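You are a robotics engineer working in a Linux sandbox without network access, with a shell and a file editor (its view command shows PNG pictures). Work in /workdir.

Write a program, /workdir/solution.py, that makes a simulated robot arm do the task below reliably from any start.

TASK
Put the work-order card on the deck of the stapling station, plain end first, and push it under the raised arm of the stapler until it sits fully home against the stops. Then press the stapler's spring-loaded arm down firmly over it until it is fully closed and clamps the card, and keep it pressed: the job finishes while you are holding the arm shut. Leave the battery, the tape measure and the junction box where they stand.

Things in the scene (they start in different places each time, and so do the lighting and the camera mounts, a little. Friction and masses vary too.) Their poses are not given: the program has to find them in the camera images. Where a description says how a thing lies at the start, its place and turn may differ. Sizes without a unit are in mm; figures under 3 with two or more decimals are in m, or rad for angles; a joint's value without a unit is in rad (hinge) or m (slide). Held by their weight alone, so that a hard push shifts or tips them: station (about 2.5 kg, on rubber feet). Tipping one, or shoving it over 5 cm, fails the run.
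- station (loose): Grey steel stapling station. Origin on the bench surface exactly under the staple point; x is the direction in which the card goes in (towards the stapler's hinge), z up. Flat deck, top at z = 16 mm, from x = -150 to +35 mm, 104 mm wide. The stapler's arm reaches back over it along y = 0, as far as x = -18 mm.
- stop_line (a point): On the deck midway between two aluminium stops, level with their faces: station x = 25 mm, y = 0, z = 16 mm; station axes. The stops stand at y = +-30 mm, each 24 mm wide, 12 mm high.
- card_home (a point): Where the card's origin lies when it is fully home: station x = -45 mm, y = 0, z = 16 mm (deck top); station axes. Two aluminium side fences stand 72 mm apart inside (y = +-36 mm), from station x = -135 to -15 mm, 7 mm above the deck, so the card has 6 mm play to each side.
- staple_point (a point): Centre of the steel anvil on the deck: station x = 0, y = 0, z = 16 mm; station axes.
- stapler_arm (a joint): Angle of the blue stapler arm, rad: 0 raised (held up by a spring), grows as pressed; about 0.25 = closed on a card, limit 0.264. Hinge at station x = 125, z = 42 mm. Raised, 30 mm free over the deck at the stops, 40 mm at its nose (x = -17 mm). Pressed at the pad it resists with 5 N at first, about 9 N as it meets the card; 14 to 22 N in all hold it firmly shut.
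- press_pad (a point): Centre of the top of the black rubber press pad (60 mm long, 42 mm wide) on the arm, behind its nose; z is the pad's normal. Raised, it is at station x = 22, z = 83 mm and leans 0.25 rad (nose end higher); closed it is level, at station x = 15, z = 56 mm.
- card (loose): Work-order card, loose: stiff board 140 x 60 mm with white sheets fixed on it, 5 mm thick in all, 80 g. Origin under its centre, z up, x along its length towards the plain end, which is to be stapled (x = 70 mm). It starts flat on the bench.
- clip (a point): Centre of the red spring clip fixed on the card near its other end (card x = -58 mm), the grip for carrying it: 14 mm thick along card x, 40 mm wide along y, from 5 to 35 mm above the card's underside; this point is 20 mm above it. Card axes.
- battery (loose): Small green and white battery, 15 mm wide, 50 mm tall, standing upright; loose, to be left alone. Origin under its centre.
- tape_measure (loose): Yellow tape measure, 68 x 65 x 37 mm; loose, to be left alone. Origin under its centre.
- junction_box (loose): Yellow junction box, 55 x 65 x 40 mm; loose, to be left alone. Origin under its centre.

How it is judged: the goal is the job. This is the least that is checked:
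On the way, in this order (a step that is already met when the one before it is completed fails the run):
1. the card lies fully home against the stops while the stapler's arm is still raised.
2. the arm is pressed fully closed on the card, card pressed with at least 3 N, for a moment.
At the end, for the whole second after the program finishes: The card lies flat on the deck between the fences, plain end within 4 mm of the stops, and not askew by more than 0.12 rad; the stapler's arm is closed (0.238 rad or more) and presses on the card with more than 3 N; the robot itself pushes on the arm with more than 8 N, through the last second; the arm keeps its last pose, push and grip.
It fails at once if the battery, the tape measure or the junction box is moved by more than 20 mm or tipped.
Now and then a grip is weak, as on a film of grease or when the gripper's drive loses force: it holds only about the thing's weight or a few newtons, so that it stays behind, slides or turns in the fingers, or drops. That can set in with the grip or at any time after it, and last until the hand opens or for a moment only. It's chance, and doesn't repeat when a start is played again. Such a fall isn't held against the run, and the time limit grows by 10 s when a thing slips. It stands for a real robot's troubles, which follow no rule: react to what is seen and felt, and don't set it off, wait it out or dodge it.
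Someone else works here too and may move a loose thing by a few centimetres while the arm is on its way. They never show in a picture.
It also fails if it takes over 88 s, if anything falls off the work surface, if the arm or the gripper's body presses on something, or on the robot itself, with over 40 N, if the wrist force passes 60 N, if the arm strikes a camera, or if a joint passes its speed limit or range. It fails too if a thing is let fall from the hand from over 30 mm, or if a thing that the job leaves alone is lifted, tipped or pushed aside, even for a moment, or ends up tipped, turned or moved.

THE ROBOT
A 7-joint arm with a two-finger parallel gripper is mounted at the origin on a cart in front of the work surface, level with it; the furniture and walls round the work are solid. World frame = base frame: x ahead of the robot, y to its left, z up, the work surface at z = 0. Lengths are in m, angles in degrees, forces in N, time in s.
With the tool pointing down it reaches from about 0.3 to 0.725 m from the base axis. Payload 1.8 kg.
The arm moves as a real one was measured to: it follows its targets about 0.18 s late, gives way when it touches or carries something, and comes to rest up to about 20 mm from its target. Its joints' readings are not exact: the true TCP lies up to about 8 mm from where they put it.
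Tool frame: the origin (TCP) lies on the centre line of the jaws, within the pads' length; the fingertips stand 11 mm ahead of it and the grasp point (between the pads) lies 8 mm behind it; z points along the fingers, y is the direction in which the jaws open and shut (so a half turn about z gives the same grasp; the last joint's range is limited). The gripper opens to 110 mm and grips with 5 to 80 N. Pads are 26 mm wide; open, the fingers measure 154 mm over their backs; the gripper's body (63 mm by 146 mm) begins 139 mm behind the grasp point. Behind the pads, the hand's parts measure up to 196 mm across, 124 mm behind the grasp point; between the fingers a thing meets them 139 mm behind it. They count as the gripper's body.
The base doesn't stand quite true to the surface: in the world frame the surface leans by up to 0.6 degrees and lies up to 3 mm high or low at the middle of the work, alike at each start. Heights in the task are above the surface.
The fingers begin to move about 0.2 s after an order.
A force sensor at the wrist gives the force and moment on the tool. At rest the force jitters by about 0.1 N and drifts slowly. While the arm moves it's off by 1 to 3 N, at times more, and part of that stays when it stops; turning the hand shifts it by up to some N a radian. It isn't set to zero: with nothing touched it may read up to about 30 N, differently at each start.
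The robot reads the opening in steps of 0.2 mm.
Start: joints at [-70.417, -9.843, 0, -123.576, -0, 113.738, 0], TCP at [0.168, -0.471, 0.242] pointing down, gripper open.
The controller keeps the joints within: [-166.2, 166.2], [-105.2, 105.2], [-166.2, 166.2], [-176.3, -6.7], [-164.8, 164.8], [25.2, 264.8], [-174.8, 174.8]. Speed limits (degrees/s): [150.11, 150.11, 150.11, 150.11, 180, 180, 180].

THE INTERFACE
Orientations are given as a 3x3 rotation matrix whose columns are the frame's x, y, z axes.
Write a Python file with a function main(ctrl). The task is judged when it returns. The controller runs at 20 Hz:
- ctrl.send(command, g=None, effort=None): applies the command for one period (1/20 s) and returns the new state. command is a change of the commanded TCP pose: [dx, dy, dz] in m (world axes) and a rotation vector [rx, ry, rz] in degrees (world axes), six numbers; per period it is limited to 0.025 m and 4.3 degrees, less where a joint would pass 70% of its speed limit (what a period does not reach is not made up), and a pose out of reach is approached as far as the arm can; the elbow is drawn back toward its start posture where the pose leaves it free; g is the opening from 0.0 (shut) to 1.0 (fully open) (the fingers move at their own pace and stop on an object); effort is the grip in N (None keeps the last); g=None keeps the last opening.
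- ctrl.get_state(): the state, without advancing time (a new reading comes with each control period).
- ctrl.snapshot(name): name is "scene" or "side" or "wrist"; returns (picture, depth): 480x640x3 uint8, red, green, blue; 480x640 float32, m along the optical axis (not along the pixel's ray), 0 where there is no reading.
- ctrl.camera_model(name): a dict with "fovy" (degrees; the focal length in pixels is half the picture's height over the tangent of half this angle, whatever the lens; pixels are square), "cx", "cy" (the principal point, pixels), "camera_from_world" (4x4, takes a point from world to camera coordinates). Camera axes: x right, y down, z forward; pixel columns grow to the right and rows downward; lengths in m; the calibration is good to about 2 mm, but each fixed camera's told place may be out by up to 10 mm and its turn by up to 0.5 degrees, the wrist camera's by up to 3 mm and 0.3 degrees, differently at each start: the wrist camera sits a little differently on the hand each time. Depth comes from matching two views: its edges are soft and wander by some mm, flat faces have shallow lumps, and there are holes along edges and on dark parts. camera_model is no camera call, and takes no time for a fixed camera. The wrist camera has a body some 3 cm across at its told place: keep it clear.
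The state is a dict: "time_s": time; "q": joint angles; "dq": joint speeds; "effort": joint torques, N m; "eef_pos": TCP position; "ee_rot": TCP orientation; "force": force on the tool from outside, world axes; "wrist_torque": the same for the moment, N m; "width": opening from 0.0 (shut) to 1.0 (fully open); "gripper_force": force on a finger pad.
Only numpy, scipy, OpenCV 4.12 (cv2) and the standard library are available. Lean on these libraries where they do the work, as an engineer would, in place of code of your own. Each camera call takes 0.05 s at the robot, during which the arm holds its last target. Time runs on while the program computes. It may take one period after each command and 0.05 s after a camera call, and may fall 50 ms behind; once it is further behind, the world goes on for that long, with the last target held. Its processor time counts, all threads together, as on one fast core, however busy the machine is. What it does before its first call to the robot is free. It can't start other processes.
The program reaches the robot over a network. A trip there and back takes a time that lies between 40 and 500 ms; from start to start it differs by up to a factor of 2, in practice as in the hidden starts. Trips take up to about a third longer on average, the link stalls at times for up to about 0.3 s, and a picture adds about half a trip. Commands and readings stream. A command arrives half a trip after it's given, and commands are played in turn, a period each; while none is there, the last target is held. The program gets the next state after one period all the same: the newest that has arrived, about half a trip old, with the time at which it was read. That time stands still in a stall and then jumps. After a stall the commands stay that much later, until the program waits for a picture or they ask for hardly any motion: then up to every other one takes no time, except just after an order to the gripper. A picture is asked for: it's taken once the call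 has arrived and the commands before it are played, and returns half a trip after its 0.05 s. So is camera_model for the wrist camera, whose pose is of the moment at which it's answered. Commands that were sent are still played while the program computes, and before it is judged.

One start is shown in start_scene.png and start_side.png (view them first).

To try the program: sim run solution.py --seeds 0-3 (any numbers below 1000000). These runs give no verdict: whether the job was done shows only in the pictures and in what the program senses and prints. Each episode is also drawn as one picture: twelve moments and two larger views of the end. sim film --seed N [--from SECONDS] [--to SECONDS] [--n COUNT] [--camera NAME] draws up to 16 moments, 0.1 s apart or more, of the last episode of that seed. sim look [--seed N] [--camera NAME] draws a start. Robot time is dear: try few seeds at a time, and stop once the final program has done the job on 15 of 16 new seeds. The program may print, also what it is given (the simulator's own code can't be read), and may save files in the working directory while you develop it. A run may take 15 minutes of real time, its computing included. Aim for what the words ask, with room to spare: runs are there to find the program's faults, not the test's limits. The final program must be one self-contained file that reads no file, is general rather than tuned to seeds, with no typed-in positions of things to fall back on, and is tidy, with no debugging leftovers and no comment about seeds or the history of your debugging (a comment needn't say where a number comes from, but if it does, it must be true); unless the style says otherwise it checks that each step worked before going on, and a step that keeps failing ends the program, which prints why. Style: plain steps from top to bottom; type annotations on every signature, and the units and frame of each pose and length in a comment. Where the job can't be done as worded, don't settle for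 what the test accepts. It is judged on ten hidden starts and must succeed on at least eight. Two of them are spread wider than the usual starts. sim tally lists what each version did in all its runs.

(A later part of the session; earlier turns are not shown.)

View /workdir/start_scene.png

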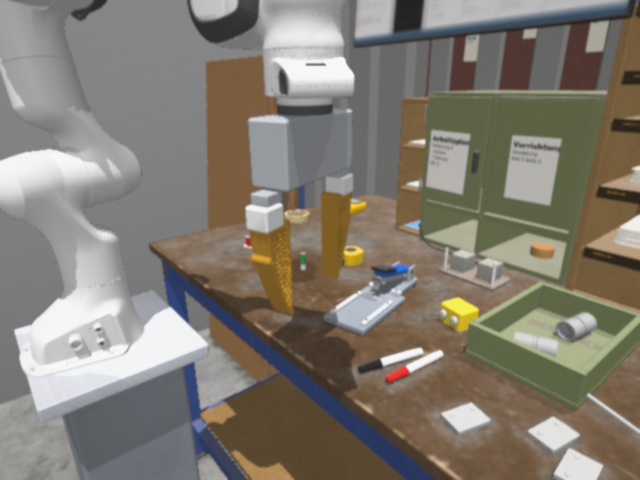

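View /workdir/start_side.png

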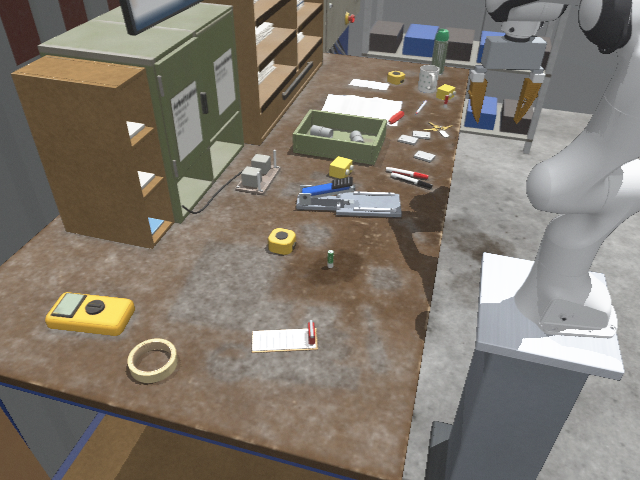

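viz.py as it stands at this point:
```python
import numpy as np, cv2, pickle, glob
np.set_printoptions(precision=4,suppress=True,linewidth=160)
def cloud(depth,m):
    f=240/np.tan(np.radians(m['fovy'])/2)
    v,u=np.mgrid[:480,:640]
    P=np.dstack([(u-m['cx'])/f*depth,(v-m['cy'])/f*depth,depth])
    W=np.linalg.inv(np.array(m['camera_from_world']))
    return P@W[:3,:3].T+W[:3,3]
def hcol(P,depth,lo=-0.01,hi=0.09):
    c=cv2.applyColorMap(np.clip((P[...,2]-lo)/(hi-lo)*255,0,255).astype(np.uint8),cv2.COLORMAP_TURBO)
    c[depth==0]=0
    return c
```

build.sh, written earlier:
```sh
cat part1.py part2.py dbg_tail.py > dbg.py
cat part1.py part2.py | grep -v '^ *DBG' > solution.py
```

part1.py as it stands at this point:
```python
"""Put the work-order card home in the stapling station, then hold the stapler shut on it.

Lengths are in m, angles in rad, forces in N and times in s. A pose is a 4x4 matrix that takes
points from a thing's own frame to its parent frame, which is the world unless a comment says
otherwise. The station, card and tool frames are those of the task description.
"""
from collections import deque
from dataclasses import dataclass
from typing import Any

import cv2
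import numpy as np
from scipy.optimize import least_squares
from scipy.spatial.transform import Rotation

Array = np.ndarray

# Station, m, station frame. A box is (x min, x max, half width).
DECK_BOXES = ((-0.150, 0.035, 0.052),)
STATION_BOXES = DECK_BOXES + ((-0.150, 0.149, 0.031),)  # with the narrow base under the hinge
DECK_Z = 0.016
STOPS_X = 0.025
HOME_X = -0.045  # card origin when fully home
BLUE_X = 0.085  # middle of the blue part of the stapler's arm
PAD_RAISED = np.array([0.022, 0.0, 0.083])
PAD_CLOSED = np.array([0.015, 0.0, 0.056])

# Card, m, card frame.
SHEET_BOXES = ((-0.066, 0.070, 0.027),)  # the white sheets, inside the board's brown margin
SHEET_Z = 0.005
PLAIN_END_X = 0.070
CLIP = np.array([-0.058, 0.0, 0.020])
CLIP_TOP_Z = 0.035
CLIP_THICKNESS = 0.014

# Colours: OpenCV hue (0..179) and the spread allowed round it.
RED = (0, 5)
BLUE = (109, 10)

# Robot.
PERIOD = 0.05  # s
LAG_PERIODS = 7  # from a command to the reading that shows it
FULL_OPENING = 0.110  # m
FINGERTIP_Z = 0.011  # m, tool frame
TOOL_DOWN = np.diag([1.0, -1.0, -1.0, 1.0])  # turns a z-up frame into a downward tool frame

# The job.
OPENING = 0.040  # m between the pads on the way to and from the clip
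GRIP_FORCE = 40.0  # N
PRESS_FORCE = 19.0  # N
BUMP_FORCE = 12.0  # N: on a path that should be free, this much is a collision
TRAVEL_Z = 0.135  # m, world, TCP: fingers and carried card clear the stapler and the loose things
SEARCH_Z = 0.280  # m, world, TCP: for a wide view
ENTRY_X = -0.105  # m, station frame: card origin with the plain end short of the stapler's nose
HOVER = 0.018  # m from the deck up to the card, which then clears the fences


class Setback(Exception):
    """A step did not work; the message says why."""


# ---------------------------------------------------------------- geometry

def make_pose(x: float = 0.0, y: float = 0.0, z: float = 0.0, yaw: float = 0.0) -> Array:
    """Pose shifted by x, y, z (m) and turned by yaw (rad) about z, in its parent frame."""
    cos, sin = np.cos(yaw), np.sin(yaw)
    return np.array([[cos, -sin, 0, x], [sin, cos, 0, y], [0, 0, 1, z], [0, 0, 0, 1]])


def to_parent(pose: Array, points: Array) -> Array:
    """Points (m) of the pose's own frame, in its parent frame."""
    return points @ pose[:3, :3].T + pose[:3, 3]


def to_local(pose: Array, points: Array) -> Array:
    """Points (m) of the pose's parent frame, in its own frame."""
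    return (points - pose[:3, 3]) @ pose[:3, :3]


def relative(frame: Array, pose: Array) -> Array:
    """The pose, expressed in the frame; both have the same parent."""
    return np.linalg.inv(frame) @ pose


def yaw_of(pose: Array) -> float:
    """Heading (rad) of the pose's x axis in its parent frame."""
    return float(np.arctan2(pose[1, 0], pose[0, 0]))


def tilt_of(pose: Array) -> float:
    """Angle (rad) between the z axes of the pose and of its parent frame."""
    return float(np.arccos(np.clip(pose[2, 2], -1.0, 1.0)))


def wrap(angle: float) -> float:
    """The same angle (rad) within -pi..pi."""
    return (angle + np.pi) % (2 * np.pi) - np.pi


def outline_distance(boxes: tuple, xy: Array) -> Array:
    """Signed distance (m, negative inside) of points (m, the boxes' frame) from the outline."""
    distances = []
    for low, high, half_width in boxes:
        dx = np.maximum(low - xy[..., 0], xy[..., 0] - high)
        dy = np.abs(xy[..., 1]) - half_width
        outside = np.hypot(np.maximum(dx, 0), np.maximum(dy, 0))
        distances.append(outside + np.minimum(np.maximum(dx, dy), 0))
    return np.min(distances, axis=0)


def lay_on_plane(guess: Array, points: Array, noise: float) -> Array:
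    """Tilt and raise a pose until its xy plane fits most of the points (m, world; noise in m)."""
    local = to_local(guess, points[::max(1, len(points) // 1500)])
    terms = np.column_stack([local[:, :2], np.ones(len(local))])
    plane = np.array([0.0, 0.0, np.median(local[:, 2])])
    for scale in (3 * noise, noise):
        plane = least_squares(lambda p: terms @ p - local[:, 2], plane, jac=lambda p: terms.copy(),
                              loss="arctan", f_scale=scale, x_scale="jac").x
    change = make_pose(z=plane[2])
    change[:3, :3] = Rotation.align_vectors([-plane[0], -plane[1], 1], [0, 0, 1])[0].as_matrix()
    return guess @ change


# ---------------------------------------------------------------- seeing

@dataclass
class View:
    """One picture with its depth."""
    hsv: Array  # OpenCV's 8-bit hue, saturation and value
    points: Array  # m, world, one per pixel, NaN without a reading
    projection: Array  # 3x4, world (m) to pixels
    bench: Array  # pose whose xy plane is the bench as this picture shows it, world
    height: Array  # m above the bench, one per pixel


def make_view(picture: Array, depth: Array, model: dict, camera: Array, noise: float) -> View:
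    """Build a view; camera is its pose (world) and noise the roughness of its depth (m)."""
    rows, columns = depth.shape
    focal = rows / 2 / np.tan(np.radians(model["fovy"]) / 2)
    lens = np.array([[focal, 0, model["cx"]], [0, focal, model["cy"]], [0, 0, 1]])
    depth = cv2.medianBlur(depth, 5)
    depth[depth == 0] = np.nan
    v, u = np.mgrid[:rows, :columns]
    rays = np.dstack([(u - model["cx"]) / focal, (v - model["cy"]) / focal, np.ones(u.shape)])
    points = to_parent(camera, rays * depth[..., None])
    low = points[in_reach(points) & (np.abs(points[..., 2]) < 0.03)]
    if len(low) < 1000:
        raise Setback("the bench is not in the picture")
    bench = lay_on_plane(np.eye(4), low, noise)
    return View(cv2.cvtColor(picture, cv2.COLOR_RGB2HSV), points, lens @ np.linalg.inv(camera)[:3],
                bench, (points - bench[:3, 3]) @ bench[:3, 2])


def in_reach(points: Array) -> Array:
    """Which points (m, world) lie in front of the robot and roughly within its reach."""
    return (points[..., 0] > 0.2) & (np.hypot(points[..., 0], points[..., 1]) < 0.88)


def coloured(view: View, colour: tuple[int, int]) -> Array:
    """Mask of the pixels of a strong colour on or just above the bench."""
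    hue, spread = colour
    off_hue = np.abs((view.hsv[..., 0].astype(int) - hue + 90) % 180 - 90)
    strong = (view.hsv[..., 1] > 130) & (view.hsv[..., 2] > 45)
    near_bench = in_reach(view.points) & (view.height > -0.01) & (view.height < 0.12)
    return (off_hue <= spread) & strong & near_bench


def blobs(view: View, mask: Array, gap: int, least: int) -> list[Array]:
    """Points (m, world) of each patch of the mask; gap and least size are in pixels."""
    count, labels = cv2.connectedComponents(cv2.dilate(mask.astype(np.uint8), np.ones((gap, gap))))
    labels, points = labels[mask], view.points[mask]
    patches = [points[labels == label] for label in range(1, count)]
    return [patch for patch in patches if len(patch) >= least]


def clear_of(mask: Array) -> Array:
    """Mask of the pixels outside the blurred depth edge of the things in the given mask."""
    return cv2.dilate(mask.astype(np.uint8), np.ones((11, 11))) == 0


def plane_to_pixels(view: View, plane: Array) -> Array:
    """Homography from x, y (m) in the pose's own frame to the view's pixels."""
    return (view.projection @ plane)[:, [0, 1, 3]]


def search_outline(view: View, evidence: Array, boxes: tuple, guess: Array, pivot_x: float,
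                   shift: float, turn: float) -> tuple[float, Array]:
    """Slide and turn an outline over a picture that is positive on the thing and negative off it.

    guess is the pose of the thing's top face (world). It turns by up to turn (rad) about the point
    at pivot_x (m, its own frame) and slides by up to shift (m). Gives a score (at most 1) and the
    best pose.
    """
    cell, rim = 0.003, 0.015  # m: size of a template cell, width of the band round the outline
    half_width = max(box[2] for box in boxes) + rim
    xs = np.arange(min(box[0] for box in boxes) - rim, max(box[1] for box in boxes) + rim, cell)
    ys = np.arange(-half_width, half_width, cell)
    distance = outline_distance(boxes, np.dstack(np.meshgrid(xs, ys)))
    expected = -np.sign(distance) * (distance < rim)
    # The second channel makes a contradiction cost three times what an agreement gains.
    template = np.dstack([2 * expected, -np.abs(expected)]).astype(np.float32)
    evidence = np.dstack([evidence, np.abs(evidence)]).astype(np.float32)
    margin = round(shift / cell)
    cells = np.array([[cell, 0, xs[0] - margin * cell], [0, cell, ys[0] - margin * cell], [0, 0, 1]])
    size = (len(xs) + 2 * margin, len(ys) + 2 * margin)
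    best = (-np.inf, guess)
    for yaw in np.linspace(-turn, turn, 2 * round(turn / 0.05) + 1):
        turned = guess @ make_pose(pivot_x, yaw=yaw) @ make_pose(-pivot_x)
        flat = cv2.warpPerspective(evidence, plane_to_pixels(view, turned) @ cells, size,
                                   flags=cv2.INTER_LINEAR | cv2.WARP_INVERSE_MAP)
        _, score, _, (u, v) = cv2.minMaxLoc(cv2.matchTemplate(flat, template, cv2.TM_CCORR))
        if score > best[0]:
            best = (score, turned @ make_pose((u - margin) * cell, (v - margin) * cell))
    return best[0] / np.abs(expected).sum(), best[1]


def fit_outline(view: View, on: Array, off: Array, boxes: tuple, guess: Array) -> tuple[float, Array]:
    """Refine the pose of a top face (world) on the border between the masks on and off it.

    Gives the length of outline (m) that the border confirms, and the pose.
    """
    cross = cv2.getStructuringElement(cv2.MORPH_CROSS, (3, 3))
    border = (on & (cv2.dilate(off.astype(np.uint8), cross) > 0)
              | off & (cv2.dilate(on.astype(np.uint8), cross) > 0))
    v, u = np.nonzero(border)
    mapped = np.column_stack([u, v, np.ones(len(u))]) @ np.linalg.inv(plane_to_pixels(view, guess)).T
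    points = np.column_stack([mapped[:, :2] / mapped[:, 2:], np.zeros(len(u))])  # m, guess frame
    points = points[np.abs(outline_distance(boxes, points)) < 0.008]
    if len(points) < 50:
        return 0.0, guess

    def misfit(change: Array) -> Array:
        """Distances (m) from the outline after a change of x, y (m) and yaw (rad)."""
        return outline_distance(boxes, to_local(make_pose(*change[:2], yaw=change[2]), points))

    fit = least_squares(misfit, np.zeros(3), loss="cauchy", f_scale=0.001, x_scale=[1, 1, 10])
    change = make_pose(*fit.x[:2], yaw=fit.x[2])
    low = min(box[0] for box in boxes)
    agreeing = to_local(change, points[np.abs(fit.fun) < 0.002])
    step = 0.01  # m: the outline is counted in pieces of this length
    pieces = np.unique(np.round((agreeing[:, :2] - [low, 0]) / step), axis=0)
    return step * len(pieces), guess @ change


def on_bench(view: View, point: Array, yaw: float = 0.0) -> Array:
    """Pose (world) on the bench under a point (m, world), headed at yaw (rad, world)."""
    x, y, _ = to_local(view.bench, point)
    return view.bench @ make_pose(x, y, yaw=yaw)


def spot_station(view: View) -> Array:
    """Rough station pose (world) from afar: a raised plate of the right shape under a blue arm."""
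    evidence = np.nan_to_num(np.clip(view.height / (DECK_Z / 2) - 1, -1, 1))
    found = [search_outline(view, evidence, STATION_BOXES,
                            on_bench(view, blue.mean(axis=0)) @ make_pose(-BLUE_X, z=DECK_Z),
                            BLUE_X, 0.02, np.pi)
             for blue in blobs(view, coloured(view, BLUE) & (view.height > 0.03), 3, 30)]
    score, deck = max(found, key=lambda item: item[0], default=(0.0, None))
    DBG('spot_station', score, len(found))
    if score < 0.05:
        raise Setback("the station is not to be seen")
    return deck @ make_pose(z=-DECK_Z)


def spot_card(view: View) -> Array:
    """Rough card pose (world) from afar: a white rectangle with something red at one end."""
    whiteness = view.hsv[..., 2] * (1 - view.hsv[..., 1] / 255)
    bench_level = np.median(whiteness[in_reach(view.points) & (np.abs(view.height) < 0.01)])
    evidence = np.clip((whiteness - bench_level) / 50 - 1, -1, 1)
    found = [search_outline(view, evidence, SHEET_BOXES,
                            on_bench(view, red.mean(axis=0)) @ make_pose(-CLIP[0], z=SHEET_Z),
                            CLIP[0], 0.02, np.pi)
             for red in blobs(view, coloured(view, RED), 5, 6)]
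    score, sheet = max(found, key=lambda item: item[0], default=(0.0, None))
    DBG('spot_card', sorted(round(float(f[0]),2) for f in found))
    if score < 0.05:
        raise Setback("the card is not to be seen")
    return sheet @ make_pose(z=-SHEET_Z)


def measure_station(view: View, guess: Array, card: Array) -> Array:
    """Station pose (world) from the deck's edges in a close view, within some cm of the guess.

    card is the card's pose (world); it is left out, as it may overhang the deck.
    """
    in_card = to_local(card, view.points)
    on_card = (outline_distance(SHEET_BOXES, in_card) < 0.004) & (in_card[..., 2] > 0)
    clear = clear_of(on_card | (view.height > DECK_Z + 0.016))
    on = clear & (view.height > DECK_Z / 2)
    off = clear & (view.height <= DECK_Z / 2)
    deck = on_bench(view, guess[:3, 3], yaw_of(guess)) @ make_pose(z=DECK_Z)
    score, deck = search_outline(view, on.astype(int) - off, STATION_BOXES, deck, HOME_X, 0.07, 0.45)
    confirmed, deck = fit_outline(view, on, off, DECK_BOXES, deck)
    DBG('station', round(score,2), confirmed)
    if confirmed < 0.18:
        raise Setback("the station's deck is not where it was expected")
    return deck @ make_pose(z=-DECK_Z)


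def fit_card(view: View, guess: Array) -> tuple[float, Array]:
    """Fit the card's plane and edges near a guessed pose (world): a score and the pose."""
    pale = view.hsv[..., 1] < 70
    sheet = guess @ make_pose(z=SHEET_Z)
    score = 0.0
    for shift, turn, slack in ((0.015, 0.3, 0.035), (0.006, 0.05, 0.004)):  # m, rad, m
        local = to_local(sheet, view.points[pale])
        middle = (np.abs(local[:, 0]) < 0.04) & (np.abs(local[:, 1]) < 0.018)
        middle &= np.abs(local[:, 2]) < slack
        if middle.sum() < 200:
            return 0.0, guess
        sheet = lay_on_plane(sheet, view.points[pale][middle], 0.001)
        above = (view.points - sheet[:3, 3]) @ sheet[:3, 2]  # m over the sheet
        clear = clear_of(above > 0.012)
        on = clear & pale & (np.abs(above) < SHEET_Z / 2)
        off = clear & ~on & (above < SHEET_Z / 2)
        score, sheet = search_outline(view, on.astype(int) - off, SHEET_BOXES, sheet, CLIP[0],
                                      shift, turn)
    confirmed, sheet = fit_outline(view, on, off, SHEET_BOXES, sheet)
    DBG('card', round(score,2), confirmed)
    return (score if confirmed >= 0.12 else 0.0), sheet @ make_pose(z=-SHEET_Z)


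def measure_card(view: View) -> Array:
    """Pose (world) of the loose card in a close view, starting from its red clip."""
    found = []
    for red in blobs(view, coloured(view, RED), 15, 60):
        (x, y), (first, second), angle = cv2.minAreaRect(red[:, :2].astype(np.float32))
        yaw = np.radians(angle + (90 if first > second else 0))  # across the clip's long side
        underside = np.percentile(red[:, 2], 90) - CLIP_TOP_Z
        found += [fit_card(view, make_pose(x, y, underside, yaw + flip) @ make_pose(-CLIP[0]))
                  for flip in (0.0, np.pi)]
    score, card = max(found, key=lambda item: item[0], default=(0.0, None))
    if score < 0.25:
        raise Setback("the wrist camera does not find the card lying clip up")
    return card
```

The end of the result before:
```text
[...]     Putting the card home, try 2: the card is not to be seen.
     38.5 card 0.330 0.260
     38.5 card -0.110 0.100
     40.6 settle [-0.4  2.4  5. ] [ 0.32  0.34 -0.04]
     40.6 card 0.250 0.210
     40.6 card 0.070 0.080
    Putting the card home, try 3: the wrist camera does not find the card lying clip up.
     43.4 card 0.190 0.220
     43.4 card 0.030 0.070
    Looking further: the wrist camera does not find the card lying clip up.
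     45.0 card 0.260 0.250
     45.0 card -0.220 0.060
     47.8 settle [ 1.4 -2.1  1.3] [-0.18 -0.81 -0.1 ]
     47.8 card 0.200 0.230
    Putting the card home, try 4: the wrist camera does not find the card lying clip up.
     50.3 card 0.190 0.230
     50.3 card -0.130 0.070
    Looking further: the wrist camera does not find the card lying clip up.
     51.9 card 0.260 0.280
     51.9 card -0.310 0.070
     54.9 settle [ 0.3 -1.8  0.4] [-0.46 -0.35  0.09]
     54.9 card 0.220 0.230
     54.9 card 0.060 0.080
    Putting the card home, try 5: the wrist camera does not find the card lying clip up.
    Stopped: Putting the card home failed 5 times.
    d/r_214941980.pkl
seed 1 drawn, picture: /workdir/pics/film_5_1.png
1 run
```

```bash
cd /workdir; cat > an3.py <<'E'
import sys
from viz import *
exec(open('dbg.py').read())
def ortho(view,im,T,x0,x1,hw,s=3400):
    A=np.array([[1/s,0,x0],[0,-1/s,hw],[0,0,1]])
    o=cv2.warpPerspective(im,plane_to_pixels(view,T)@A,(int((x1-x0)*s),int(2*hw*s)),flags=cv2.INTER_LINEAR|cv2.WARP_INVERSE_MAP)
    Ai=np.linalg.inv(A)
    for l,h,w in SHEET_BOXES:
        p=np.array([[l,w,1],[h,w,1],[h,-w,1],[l,-w,1]])@Ai.T
        cv2.polylines(o,[p[:,:2].round().astype(np.int32)],True,(0,255,0),1)
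    return o
L=pickle.load(open(sys.argv[1],'rb'))
last={}
_fo=fit_outline
def fit_outline(view,on,off,boxes,guess):
    r=_fo(view,on,off,boxes,guess);last.setdefault('l',[]).append((on,off,r[1]));return r
rows=[]
for i in map(int,sys.argv[2:]):
    name,im,d,m,cam,st=L['shots'][i];v=make_view(im,d,m,cam,.001);last.clear()
    hand=make_pose(*st['eef_pos']);hand[:3,:3]=st['ee_rot']
    if 0.08<st['width']<0.2:
        r=max([fit_card(v,hand@np.linalg.inv(make_pose(*CLIP,y)@TOOL_DOWN)) for y in (np.pi/2,-np.pi/2)],key=lambda x:x[0])
    else:
        try: measure_card(v)
        except Setback: pass
    on,off,T=max(last['l'],key=lambda x:np.cos(yaw_of(x[2])))
    mk=np.dstack([on*255,on*255,on*255]).astype(np.uint8);mk[off]=(0,0,200)
    hc=cv2.applyColorMap(np.clip((np.nan_to_num(to_local(T,v.points)[...,2])+.008)/.016*255,0,255).astype(np.uint8),cv2.COLORMAP_TURBO)
    rows.append(np.hstack([ortho(v,x,T,-.095,.095,.05) for x in (im[...,::-1].copy(),mk,hc)]))
cv2.imwrite('m.png',np.vstack(rows))
E
python3 an3.py d/r_214941980.pkl 2 3 5 6 7 11
```

View /workdir/m.png

```text
  0.0 card 0.690 0.290
  0.0 card 0.660 0.280
  0.0 card 0.660 0.280
  0.0 card 0.350 0.300
  0.0 card 0.280 0.270
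  0.0 card -0.250 0.050
  0.0 card 0.330 0.260
  0.0 card -0.110 0.100
```

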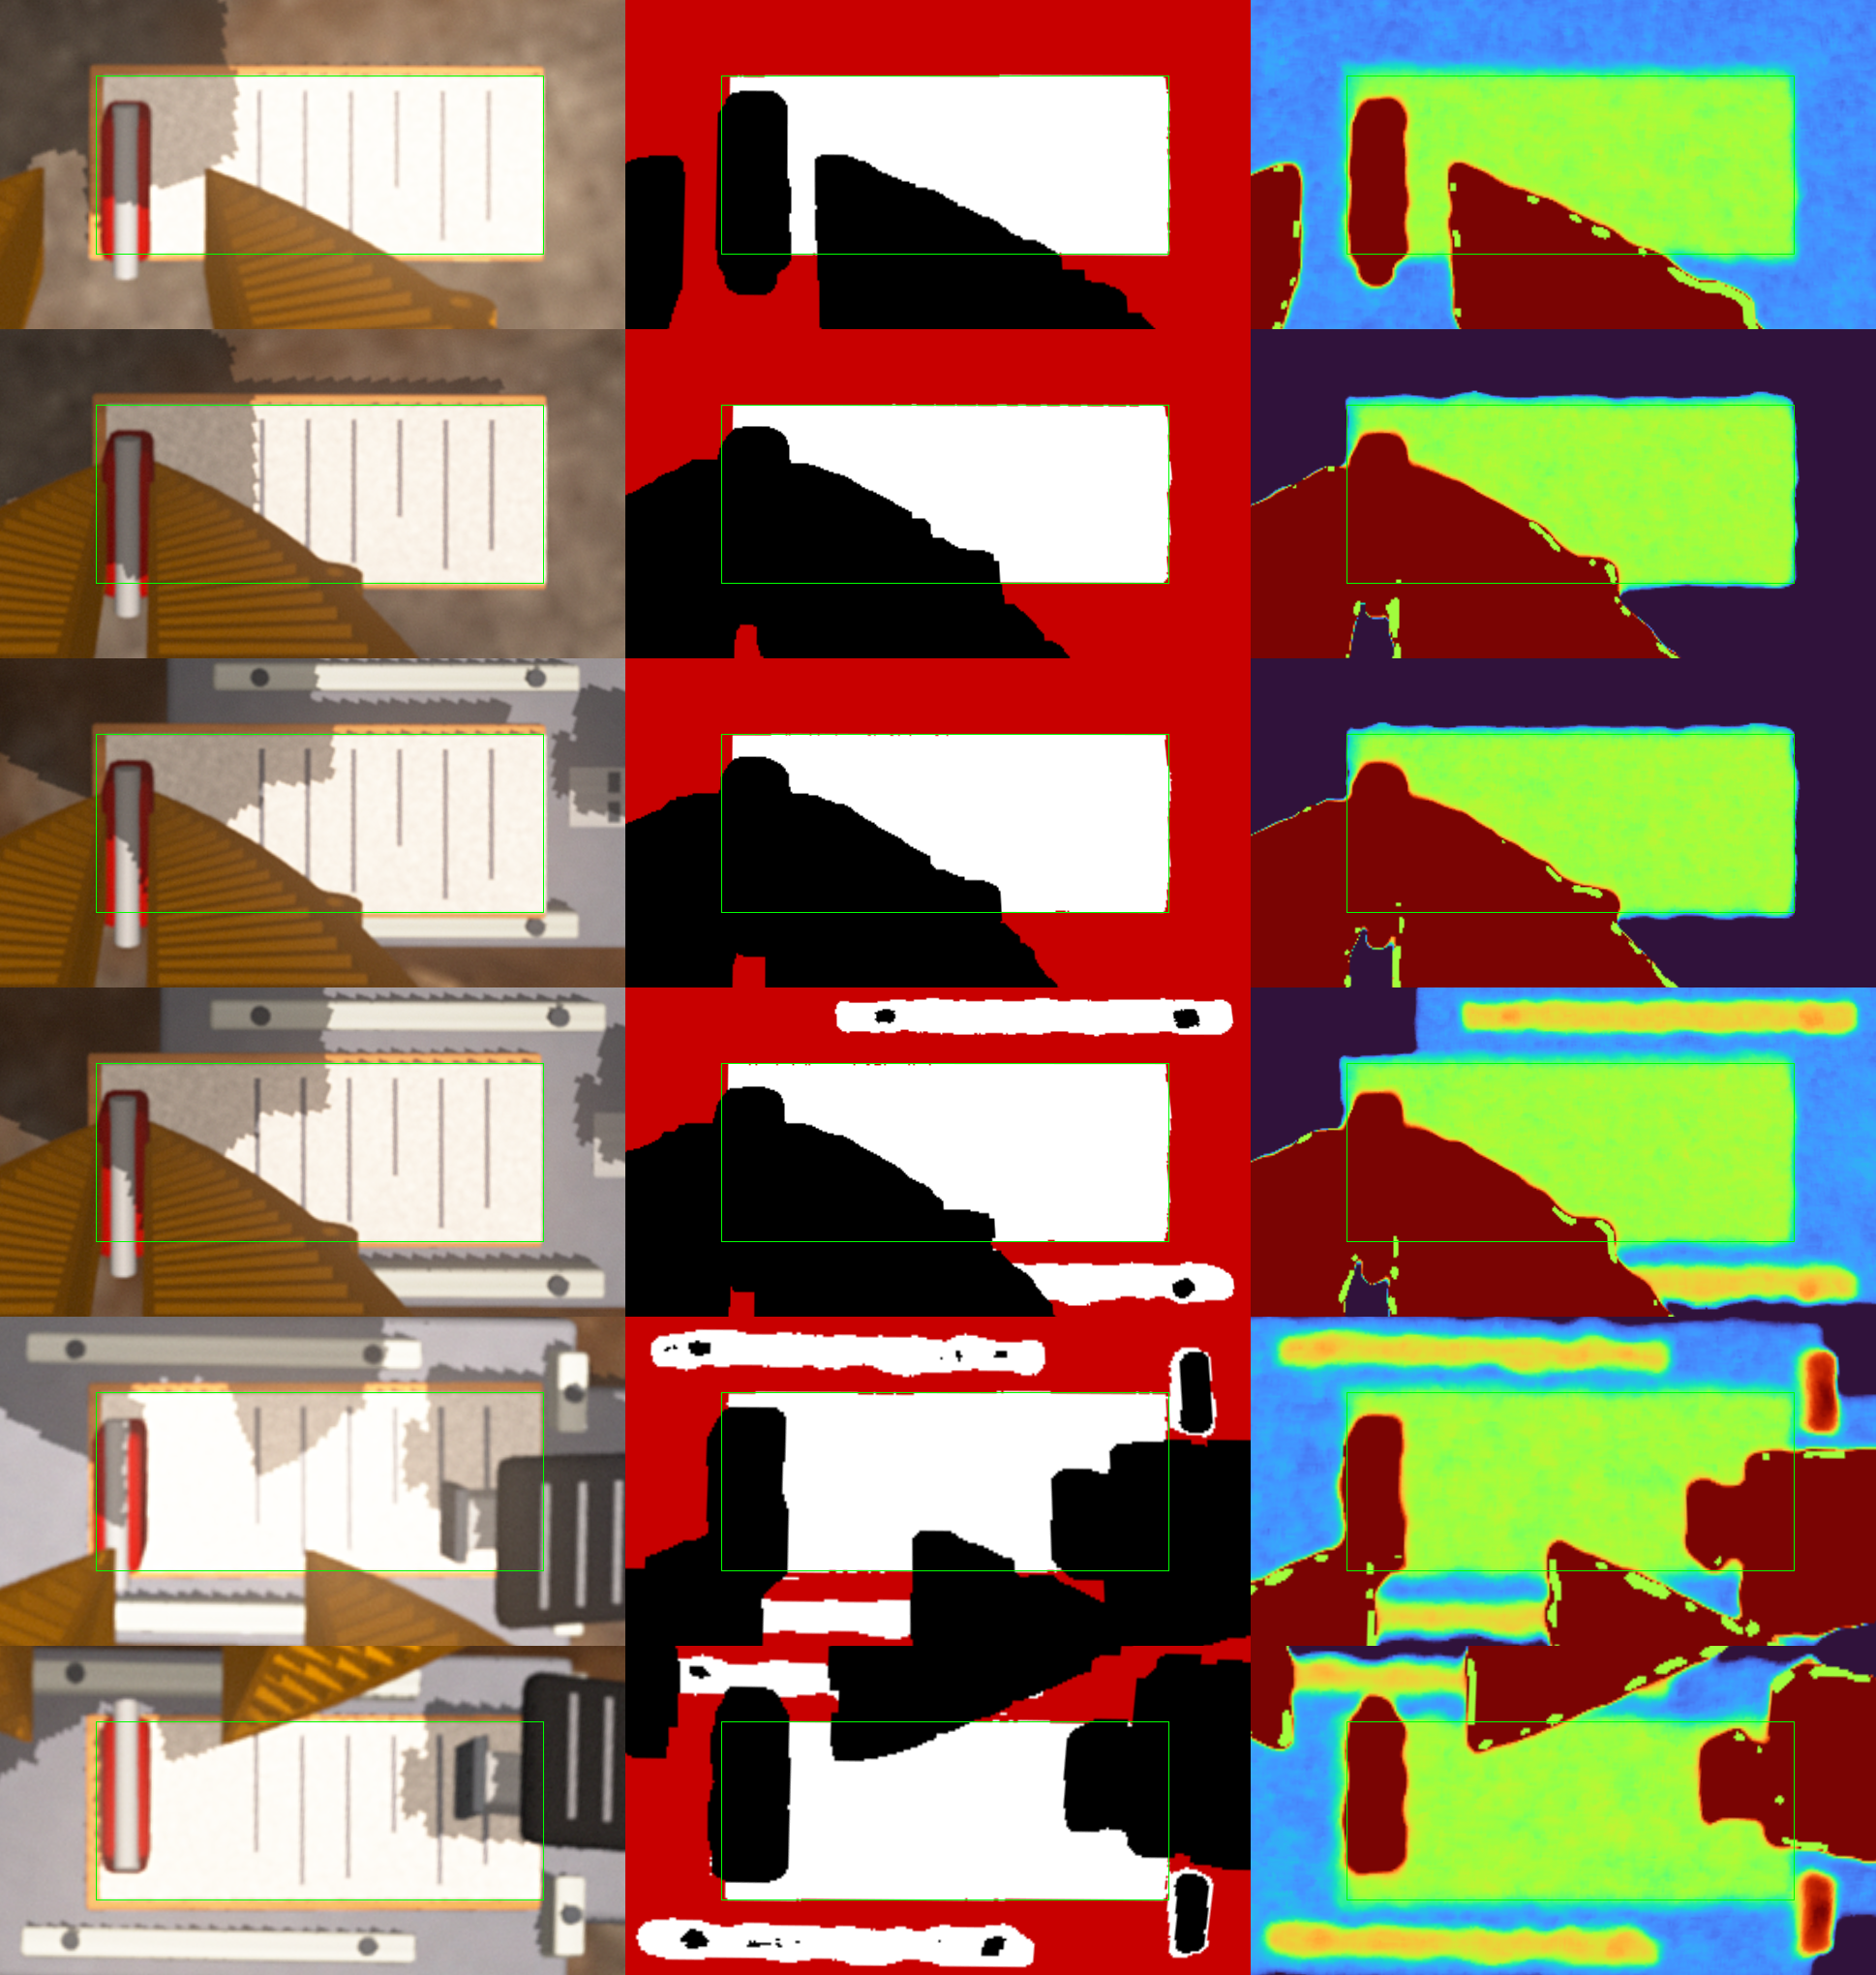

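```bash
cd /workdir; python3 - <<'E'
s=open('part1.py').read()
s=s.replace('''    cell, rim = 0.003, 0.015  # m: size of a template cell, width of the band round the outline
    half_width = max(box[2] for box in boxes) + rim
''','''    cell = 0.003  # m: size of a template cell
    rim = 0.3 * boxes[0][2]  # m: width of the empty band expected round the outline
    half_width = boxes[0][2] + rim
''')
s=s.replace('''        on = clear & pale & (np.abs(above) < SHEET_Z / 2)
        off = clear & ~on & (above < SHEET_Z / 2)
''','''        low = clear & (above < 0.0012)  # leaves out the fences beside a card on the deck
        on = low & pale & (above > -SHEET_Z / 2)
        off = low & ~on
''')
s=s.replace('''        found += [fit_card(view, make_pose(x, y, underside, yaw + flip) @ make_pose(-CLIP[0]))
                  for flip in (0.0, np.pi)]
    score, card = max(found, key=lambda item: item[0], default=(0.0, None))
    if score < 0.25:
        raise Setback("the wrist camera does not find the card lying clip up")
    return card
''','''        found += [(*fit_card(view, make_pose(x, y, underside, yaw + flip) @ make_pose(-CLIP[0])), red)
                  for flip in (0.0, np.pi)]
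    score, card, red = max(found, key=lambda item: item[0], default=(0.0, None, None))
    if score < 0.2:
        raise Setback("the wrist camera does not find the card lying clip up")
    # The depth's scale may be out by a percent or so: lengthwise, go by the clip itself.
    red = to_local(card, red)
    top = red[red[:, 2] >= np.median(red[:, 2])]
    DBG('clipx', np.percentile(top[:, 0], [3, 97])*1e3)
    return card @ make_pose(np.percentile(top[:, 0], [3, 97]).mean() - CLIP[0])
''')
open('part1.py','w').write(s)
E
sh build.sh
cat > an4.py <<'E'
import sys
from viz import *
exec(open('dbg.py').read())
L=pickle.load(open(sys.argv[1],'rb'))
S=None
for i,(name,im,d,m,cam,st) in enumerate(L['shots']):
    v=make_view(im,d,m,cam,.001 if name=='wrist' else .004);_L['t']=st['time_s']
    if name=='side':
        if S is None:S=spot_station(v)
        continue
    if st['width']>.2:
        try:
            c=measure_card(v);DBG(i,c)
            if st['time_s']>20:
                s=measure_station(v,S,c);DBG('   HOME',relative(s@make_pose(HOME_X,z=DECK_Z),c))
        except Setback as e: print(e)
E
python3 an4.py d/r_214941980.pkl
cat > lg.py <<'E'
import sys
from viz import *
L=pickle.load(open(sys.argv[1],'rb'));a,b=map(float,sys.argv[2:4]);k=int(sys.argv[4]) if len(sys.argv)>4 else 3
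sc=np.array([1e3]*3+[57.3]*3)
np.set_printoptions(precision=1,suppress=True,linewidth=200,floatmode='fixed')
for g,t,c,f,s in L['log'][::k]:
    if a<=s['time_s']<=b: print('%.2f'%s['time_s'],(g*sc)[:3],'err',(c-g)*sc,'trim',t*sc,'F',f,'w %.1f %.0f'%(s['width']*110,s['gripper_force']))
E
python3 lg.py d/r_214941980.pkl 19 30
```

```text
  0.0 spot_station 0.341 1
  6.5 card 0.820 0.320
  6.5 clipx [-60.875 -49.888]
  6.5 1 [655.7 249.4 2.7 | y-17.5 p-1.0 r-0.4]
  8.8 card 0.670 0.290
  8.8 clipx [-61.224 -50.858]
  8.8 2 [653.7 251.4 3.4 | y-17.4 p-0.8 r-0.6]
 29.9 card 0.550 0.270
 29.9 card -0.320 0.050
 29.9 clipx [-60.85  -50.063]
 29.9 7 [458.3 -124.4 20.5 | y22.1 p0.3 r-1.1]
 29.9 station 0.350 0.360
 29.9    HOME [-1.0 1.2 0.3 | y0.8 p-0.1 r-0.1]
 35.0 card 0.490 0.220
 35.0 card -0.060 0.060
 35.0 clipx [-63.082 -52.89 ]
 35.0 8 [457.5 -123.4 19.4 | y21.9 p0.3 r-0.5]
 35.0 station 0.290 0.330
 35.0    HOME [-2.7 1.0 0.3 | y0.8 p0.0 r0.2]
 36.6 card 0.560 0.250
 36.6 card -0.500 0.070
 36.6 clipx [-62.698 -51.399]
 36.6 9 [456.8 -126.1 20.0 | y21.9 p0.5 r-1.3]
 36.6 station 0.400 0.450
 36.6    HOME [-1.4 1.0 0.3 | y1.2 p0.1 r-0.4]
 38.7 card 0.620 0.260
 38.7 card -0.210 0.100
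 38.7 clipx [-63.18  -52.348]
 38.7 11 [457.6 -123.3 19.4 | y22.1 p0.2 r-0.7]
 38.7 station 0.320 0.380
 38.7    HOME [-1.9 0.8 0.2 | y0.8 p-0.2 r0.1]
 41.0 card 0.470 0.230
 41.0 card 0.030 0.080
 41.0 clipx [-62.187 -51.838]
 41.0 12 [458.3 -121.3 19.2 | y22.3 p0.2 r-0.5]
 41.0 station 0.280 0.320
 41.0    HOME [-2.2 1.0 0.3 | y1.1 p-0.0 r0.1]
 43.5 card 0.480 0.230
 43.5 card -0.010 0.060
 43.5 clipx [-63.464 -52.641]
 43.5 13 [458.3 -122.6 19.4 | y22.1 p0.2 r-0.7]
 43.5 station 0.310 0.330
 43.5    HOME [-1.5 0.9 0.3 | y1.2 p-0.1 r0.0]
 45.2 card 0.580 0.260
 45.2 card -0.330 0.060
 45.2 clipx [-62.073 -52.545]
 45.2 14 [456.2 -126.8 19.8 | y21.4 p0.3 r-0.9]
 45.2 station 0.360 0.400
 45.2    HOME [-2.0 1.2 0.2 | y0.7 p-0.1 r-0.1]
 48.0 card 0.440 0.230
 48.0 clipx [-63.037 -52.793]
 48.0 15 [459.3 -121.5 19.3 | y22.1 p0.2 r-0.7]
 48.0 station 0.300 0.320
 48.0    HOME [-1.0 1.2 0.3 | y1.0 p-0.0 r0.1]
 50.4 card 0.430 0.230
 50.4 card -0.230 0.070
 50.4 clipx [-62.89  -51.518]
 50.4 16 [458.4 -123.0 19.4 | y22.0 p0.2 r-0.8]
 50.4 station 0.320 0.330
 50.4    HOME [-1.6 0.9 0.3 | y0.9 p-0.1 r0.0]
 52.1 card 0.600 0.260
 52.1 card -0.460 0.080
 52.1 clipx [-63.805 -52.51 ]
 52.1 17 [457.0 -126.8 20.0 | y21.9 p0.3 r-1.3]
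 52.1 station 0.370 0.430
 52.1    HOME [-2.1 0.8 0.2 | y1.1 p-0.1 r-0.4]
 55.0 card 0.470 0.230
 55.0 card 0.030 0.080
 55.0 clipx [-63.185 -52.981]
 55.0 18 [458.3 -122.1 19.3 | y22.4 p0.4 r-0.4]
 55.0 station 0.280 0.320
 55.0    HOME [-2.1 1.1 0.3 | y1.0 p0.1 r0.4]
19.12 [ 351.9 -167.6   90.9] err [-2.3  1.8 27.3 -0.0 -0.1 -0.4] trim [ 5.4 -0.4  4.2  0.4  0.7 -1.3] F [-0.3 -1.0  0.4] w 11.9 40
19.27 [ 351.9 -167.6   79.6] err [ 0.2  0.9 26.7 -0.0 -0.1 -0.5] trim [ 5.8 -0.8  4.2  0.4  0.6 -1.2] F [ 0.4 -0.9  0.4] w 11.9 40
19.43 [ 351.9 -167.6   68.2] err [ 1.0  0.4 25.2  0.0 -0.2 -0.3] trim [ 5.6 -1.0  4.2  0.4  0.5 -1.1] F [ 0.6 -1.1  0.1] w 11.9 40
19.57 [ 351.9 -167.6   56.9] err [ 1.4 -0.2 25.0  0.0 -0.4 -0.1] trim [ 5.3 -1.1  4.2  0.4  0.5 -1.1] F [ 0.1 -0.8 -0.1] w 11.9 40
19.72 [ 351.9 -167.6   56.9] err [ 1.5 -0.5 14.5  0.0 -0.2 -0.0] trim [ 4.8 -1.0  4.2  0.4  0.5 -1.1] F [-0.8 -0.7  0.4] w 11.9 40
19.88 [ 351.9 -167.6   56.9] err [ 0.3 -0.1  4.8  0.0 -0.3  0.3] trim [ 4.5 -0.9  4.2  0.4  0.5 -1.1] F [ 0.7 -0.9 -0.5] w 11.9 40
20.02 [ 351.9 -167.6   56.9] err [-0.4 -0.1  2.1  0.0 -0.4  0.4] trim [ 4.5 -0.8  3.6  0.4  0.6 -1.2] F [ 0.0 -0.5 -0.5] w 11.9 40
20.18 [ 351.9 -167.6   56.9] err [ 0.1 -0.5  2.3  0.0 -0.3  0.4] trim [ 4.6 -0.8  3.0  0.4  0.8 -1.4] F [-0.2 -0.3  0.3] w 11.9 40
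20.32 [ 351.9 -167.6   56.9] err [ 0.9 -0.9  2.5 -0.0 -0.2  0.2] trim [ 4.4 -0.6  2.2  0.4  0.8 -1.5] F [ 0.0 -0.3  0.2] w 11.9 40
20.48 [ 351.9 -167.6   56.9] err [ 1.1 -0.8  2.0 -0.0 -0.1  0.1] trim [ 4.1 -0.3  1.5  0.4  0.9 -1.5] F [ 0.3 -0.4 -0.2] w 11.9 40
20.62 [ 351.9 -167.6   56.9] err [ 0.9 -0.4  1.1  0.0 -0.0  0.0] trim [ 3.8 -0.1  1.0  0.4  0.9 -1.5] F [ 0.1 -0.7 -0.0] w 11.9 40
20.77 [ 351.9 -167.6   56.9] err [ 0.4 -0.1  0.4  0.0 -0.0 -0.0] trim [ 3.6 -0.0  0.7  0.4  0.9 -1.5] F [ 0.0 -0.8  0.3] w 11.9 40
21.18 [ 352.0 -167.4   55.1] err [-0.2  0.1  1.5 -0.0  0.0 -0.0] trim [ 3.6 -0.1  0.7  0.4  0.9 -1.5] F [-0.0 -0.0 -0.1] w 11.9 40
21.32 [ 352.0 -167.3   53.3] err [-0.1  0.0  3.1 -0.0  0.0 -0.1] trim [ 3.6 -0.1  0.7  0.4  0.9 -1.5] F [ 0.0  0.0 -0.1] w 11.9 40
21.48 [ 352.1 -167.1   51.5] err [-0.3  0.2  4.2 -0.0  0.1 -0.1] trim [ 3.6 -0.2  0.7  0.4  0.9 -1.5] F [0.1 0.1 0.1] w 11.9 40
21.62 [ 352.2 -167.0   49.7] err [-0.6  0.4  4.7 -0.0  0.1 -0.2] trim [ 3.7 -0.4  0.7  0.4  0.9 -1.4] F [-0.2  0.1  0.0] w 11.9 40
21.77 [ 352.3 -166.8   47.9] err [-0.7  0.4  4.9 -0.0  0.1 -0.2] trim [ 3.8 -0.6  0.7  0.4  0.9 -1.4] F [0.0 0.3 0.3] w 11.9 40
21.93 [ 352.3 -166.7   46.1] err [-0.7  0.2  4.7 -0.0  0.1 -0.1] trim [ 4.0 -0.9  0.7  0.4  0.8 -1.3] F [0.1 0.3 0.2] w 11.9 40
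22.07 [ 352.4 -166.5   44.4] err [-0.8  0.1  4.5 -0.0  0.1 -0.1] trim [ 4.1 -1.0  0.7  0.4  0.8 -1.3] F [-0.1  0.3 -0.1] w 11.9 40
22.23 [ 352.5 -166.4   42.6] err [-0.7  0.0  4.3 -0.0  0.0 -0.0] trim [ 4.3 -1.2  0.7  0.3  0.8 -1.3] F [ 0.3  0.6 -0.3] w 11.9 40
22.38 [ 352.6 -166.3   40.8] err [-0.7 -0.1  4.3 -0.0  0.0  0.0] trim [ 4.5 -1.3  0.6  0.3  0.8 -1.3] F [ 0.3  0.2 -0.1] w 11.9 40
22.52 [ 352.7 -166.1   39.0] err [-0.5 -0.2  4.3 -0.0  0.0  0.0] trim [ 4.6 -1.3  0.6  0.3  0.8 -1.3] F [0.2 0.2 0.2] w 11.9 40
22.68 [ 352.7 -166.0   37.2] err [-0.3 -0.3  4.4 -0.0  0.0  0.0] trim [ 4.7 -1.4  0.6  0.3  0.8 -1.3] F [0.2 0.6 0.3] w 11.9 40
22.82 [ 352.8 -165.8   35.4] err [-0.0 -0.4  4.4 -0.0  0.0  0.0] trim [ 4.7 -1.4  0.6  0.3  0.8 -1.3] F [0.4 0.4 0.2] w 11.9 40
22.98 [ 352.9 -165.7   33.6] err [ 0.1 -0.6  5.0 -0.0  0.0  0.0] trim [ 4.6 -1.4  0.6  0.3  0.8 -1.3] F [-0.3  0.7  2.4] w 11.9 40
23.38 [ 357.0 -164.0   34.0] err [-3.7 -2.3  4.6 -0.0  0.0 -0.0] trim [ 4.5 -1.1  0.6  0.3  0.8 -1.3] F [-1.2  0.9  3.9] w 11.9 40
23.52 [ 361.0 -162.4   34.5] err [-6.9 -3.7  4.2 -0.0  0.1 -0.1] trim [ 4.2 -0.7  0.4  0.3  0.8 -1.2] F [-0.9  0.4  3.5] w 11.9 40
23.68 [ 365.1 -160.7   34.9] err [-9.0 -3.7  3.8  0.2  0.2 -0.2] trim [ 3.9 -0.4  0.3  0.3  0.8 -1.2] F [-1.0 -0.4  3.8] w 11.9 40
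23.82 [ 369.2 -159.1   35.3] err [-10.9  -3.1   3.4   0.4   0.3  -0.3] trim [ 3.7 -0.7  0.2  0.2  0.7 -1.1] F [-0.7 -0.6  3.1] w 11.9 40
23.98 [ 373.2 -157.4   35.7] err [-11.9  -3.0   3.0   0.6   0.3  -0.3] trim [ 3.8 -1.2  0.2  0.0  0.6 -1.0] F [-0.7  0.2  3.2] w 11.9 40
24.12 [ 377.3 -155.8   36.1] err [-12.0  -3.7   2.6   0.8   0.3  -0.4] trim [ 3.7 -1.4  0.2 -0.2  0.5 -0.9] F [-1.2  0.4  3.1] w 11.9 40
24.28 [ 381.4 -154.1   36.5] err [-11.3  -4.8   2.3   0.9   0.3  -0.4] trim [ 3.5 -1.4  0.1 -0.4  0.5 -0.8] F [-1.3  0.5  3.6] w 11.9 40
24.43 [ 385.5 -152.5   36.9] err [-11.2  -6.1   1.9   0.9   0.4  -0.5] trim [ 3.2 -1.2  0.0 -0.7  0.3 -0.6] F [-0.9 -0.0  3.3] w 11.9 40
24.57 [ 389.5 -150.8   37.3] err [-10.8  -7.1   1.5   0.7   0.5  -0.5] trim [ 2.9 -0.6 -0.1 -1.0  0.2 -0.5] F [-0.8  0.1  2.7] w 11.9 40
24.73 [ 393.6 -149.2   37.7] err [-10.2  -7.7   1.2   0.4   0.6  -0.5] trim [ 2.5  0.3 -0.4 -1.2  0.1 -0.3] F [-1.0  0.7  2.8] w 11.9 40
24.88 [ 397.7 -147.6   38.1] err [-9.8 -8.2  0.8  0.1  0.6 -0.5] trim [ 2.0  1.3 -0.7 -1.3 -0.1 -0.2] F [-0.8  0.3  3.0] w 11.9 40
25.02 [ 400.4 -146.5   38.4] err [-8.7 -7.6  0.5 -0.1  0.5 -0.5] trim [ 1.5  2.5 -0.9 -1.3 -0.3 -0.0] F [-0.6 -0.0  2.6] w 11.9 40
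25.17 [ 400.4 -146.5   38.4] err [-5.0 -5.3  0.4 -0.1  0.4 -0.3] trim [ 1.1  3.5 -0.9 -1.3 -0.4  0.1] F [-0.3 -0.0  3.0] w 11.9 40
25.32 [ 400.9 -146.3   38.4] err [-3.1 -3.6  0.3 -0.1  0.2 -0.2] trim [ 0.8  4.2 -1.0 -1.3 -0.5  0.2] F [-0.5  0.1  3.5] w 11.9 40
25.47 [ 402.2 -145.7   38.4] err [-4.1 -3.9  0.3 -0.1  0.1 -0.1] trim [ 0.6  4.8 -1.0 -1.3 -0.6  0.2] F [-0.8 -0.1  3.1] w 11.9 40
25.62 [ 403.6 -145.2   38.4] err [-5.2 -4.1  0.3 -0.1  0.1 -0.0] trim [ 0.3  5.4 -1.1 -1.2 -0.6  0.3] F [-0.7 -0.3  2.7] w 11.9 40
25.77 [ 405.0 -144.6   38.4] err [-5.7 -3.6  0.3 -0.1  0.0 -0.0] trim [ 0.1  5.8 -1.0 -1.2 -0.6  0.3] F [-0.6 -0.2  2.7] w 11.9 40
25.93 [ 406.4 -144.0   38.4] err [-5.7 -2.9  0.3 -0.1  0.0 -0.0] trim [-0.0  6.1 -1.1 -1.2 -0.6  0.3] F [-0.3  0.1  3.0] w 11.9 40
26.07 [ 407.8 -143.5   38.4] err [-5.8 -2.3  0.3 -0.0  0.0 -0.0] trim [-0.1  6.2 -1.1 -1.1 -0.6  0.3] F [-0.3 -0.1  2.7] w 11.9 40
26.23 [ 409.2 -142.9   38.4] err [-6.0 -2.0  0.3 -0.0 -0.0  0.0] trim [-0.0  6.2 -1.1 -1.1 -0.6  0.3] F [-0.6 -0.1  2.5] w 11.9 40
26.38 [ 410.6 -142.4   38.3] err [-6.1 -1.9  0.3 -0.0 -0.0  0.0] trim [-0.0  6.0 -1.1 -1.1 -0.6  0.3] F [-0.6 -0.1  2.8] w 11.9 40
26.52 [ 412.0 -141.8   38.3] err [-6.3 -2.0  0.3 -0.0 -0.0  0.0] trim [ 0.0  5.9 -1.1 -1.1 -0.6  0.3] F [-0.9 -0.1  2.6] w 11.9 40
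26.68 [ 413.4 -141.2   38.3] err [-7.5 -2.4  0.3 -0.0 -0.1  0.1] trim [ 0.1  5.7 -1.1 -1.1 -0.6  0.3] F [-1.8 -0.8  3.2] w 11.9 40
26.80 [ 414.8 -140.7   38.3] err [-8.9 -2.9  0.3 -0.1 -0.2  0.2] trim [ 0.1  5.6 -1.1 -1.1 -0.6  0.2] F [-2.6 -1.0  3.7] w 11.9 40
26.98 [ 416.2 -140.1   38.3] err [-10.2  -3.4   0.3  -0.1  -0.2   0.2] trim [ 0.1  5.5 -1.1 -1.1 -0.6  0.2] F [-3.0 -1.2  4.1] w 11.9 40
27.12 [ 417.6 -139.6   38.3] err [-11.6  -4.0   0.3  -0.1  -0.2   0.3] trim [ 0.1  5.3 -1.1 -1.1 -0.5  0.1] F [-3.3 -1.2  4.0] w 11.9 40
27.27 [ 418.9 -139.0   38.3] err [-13.0  -4.4   0.3  -0.1  -0.3   0.3] trim [ 0.2  5.1 -1.2 -1.0 -0.4  0.0] F [-3.8 -1.5  4.1] w 11.9 40
27.43 [ 420.3 -138.5   38.3] err [-14.3  -4.8   0.4  -0.2  -0.3   0.4] trim [ 0.2  4.9 -1.2 -1.0 -0.3 -0.0] F [-4.5 -1.7  4.5] w 11.9 40
27.57 [ 421.7 -137.9   38.3] err [-15.7  -5.2   0.4  -0.2  -0.3   0.4] trim [ 0.3  4.6 -1.3 -0.9 -0.2 -0.2] F [-5.2 -1.9  4.9] w 11.9 40
27.73 [ 423.1 -137.3   38.3] err [-17.0  -5.7   0.4  -0.2  -0.3   0.4] trim [ 0.3  4.3 -1.3 -0.9 -0.1 -0.3] F [-5.7 -2.2  5.1] w 11.9 40
27.87 [ 423.1 -137.3   38.3] err [-17.0  -5.6   0.4  -0.3  -0.3   0.4] trim [ 0.4  4.2 -1.3 -0.8 -0.1 -0.3] F [-6.5 -2.4  5.6] w 11.9 40
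28.02 [ 423.1 -137.3   38.3] err [-16.9  -5.6   0.4  -0.3  -0.3   0.4] trim [ 0.4  4.2 -1.3 -0.8 -0.1 -0.3] F [-7.0 -2.6  5.9] w 11.9 40
28.23 [ 423.1 -137.3   38.3] err [-16.9  -5.6   0.4  -0.3  -0.3   0.4] trim [ 0.4  4.2 -1.3 -0.8 -0.1 -0.3] F [-7.1 -2.8  6.2] w 11.9 40
28.35 [ 423.1 -137.3   38.3] err [-16.9  -5.6   0.4  -0.3  -0.3   0.4] trim [ 0.4  4.2 -1.3 -0.8 -0.1 -0.3] F [-7.0 -2.9  6.1] w 11.9 40
28.52 [ 423.1 -137.3   38.3] err [-15.4  -4.2   0.3  -0.1  -0.3   0.4] trim [ 0.4  4.2 -1.3 -0.8 -0.1 -0.3] F [-2.4 -1.3  2.8] w 30.0 0
28.68 [ 423.1 -137.3   38.3] err [-9.2  0.9 -0.3  0.3 -0.3  0.3] trim [ 0.4  4.2 -1.3 -0.8 -0.1 -0.3] F [0.2 0.2 0.6] w 39.6 0
28.82 [ 423.1 -137.3   38.3] err [-7.4  2.1 -1.6  0.4 -0.4  0.4] trim [ 0.4  4.2 -1.3 -0.8 -0.1 -0.3] F [0.3 0.6 0.5] w 40.1 0
28.98 [ 423.1 -137.3   60.6] err [ -7.4   2.1 -24.5   0.4  -0.5   0.4] trim [ 1.8  3.8 -1.3 -0.9 -0.0 -0.4] F [0.2 0.4 0.6] w 40.1 0
29.12 [ 423.1 -137.3   82.9] err [ -5.8   1.6 -45.6   0.4  -0.4   0.4] trim [ 4.0  3.2 -1.3 -1.0  0.1 -0.5] F [-0.8  0.5  0.0] w 40.1 1
29.27 [ 423.1 -137.3  105.2] err [ -4.6   0.8 -58.9   0.3  -0.6   0.7] trim [ 5.2  2.8 -1.5 -1.1  0.3 -0.7] F [-2.9  0.4 -1.0] w 40.1 1
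29.43 [ 423.1 -137.3  127.6] err [ -0.4  -1.1 -60.1   0.2  -0.5   0.6] trim [ 5.5  2.8 -1.7 -1.2  0.5 -0.9] F [-1.9  0.7 -0.0] w 40.1 0
29.57 [ 423.1 -137.3  135.0] err [  5.1  -3.2 -42.5   0.1   0.0   0.1] trim [ 4.9  3.3 -1.7 -1.3  0.5 -1.0] F [ 0.3  0.3 -0.4] w 40.1 0
29.73 [ 423.1 -137.3  135.0] err [  7.9  -4.0 -16.6  -0.0   0.5  -0.5] trim [ 3.0  4.4 -1.7 -1.3  0.5 -1.0] F [1.3 0.7 1.2] w 40.1 0
```

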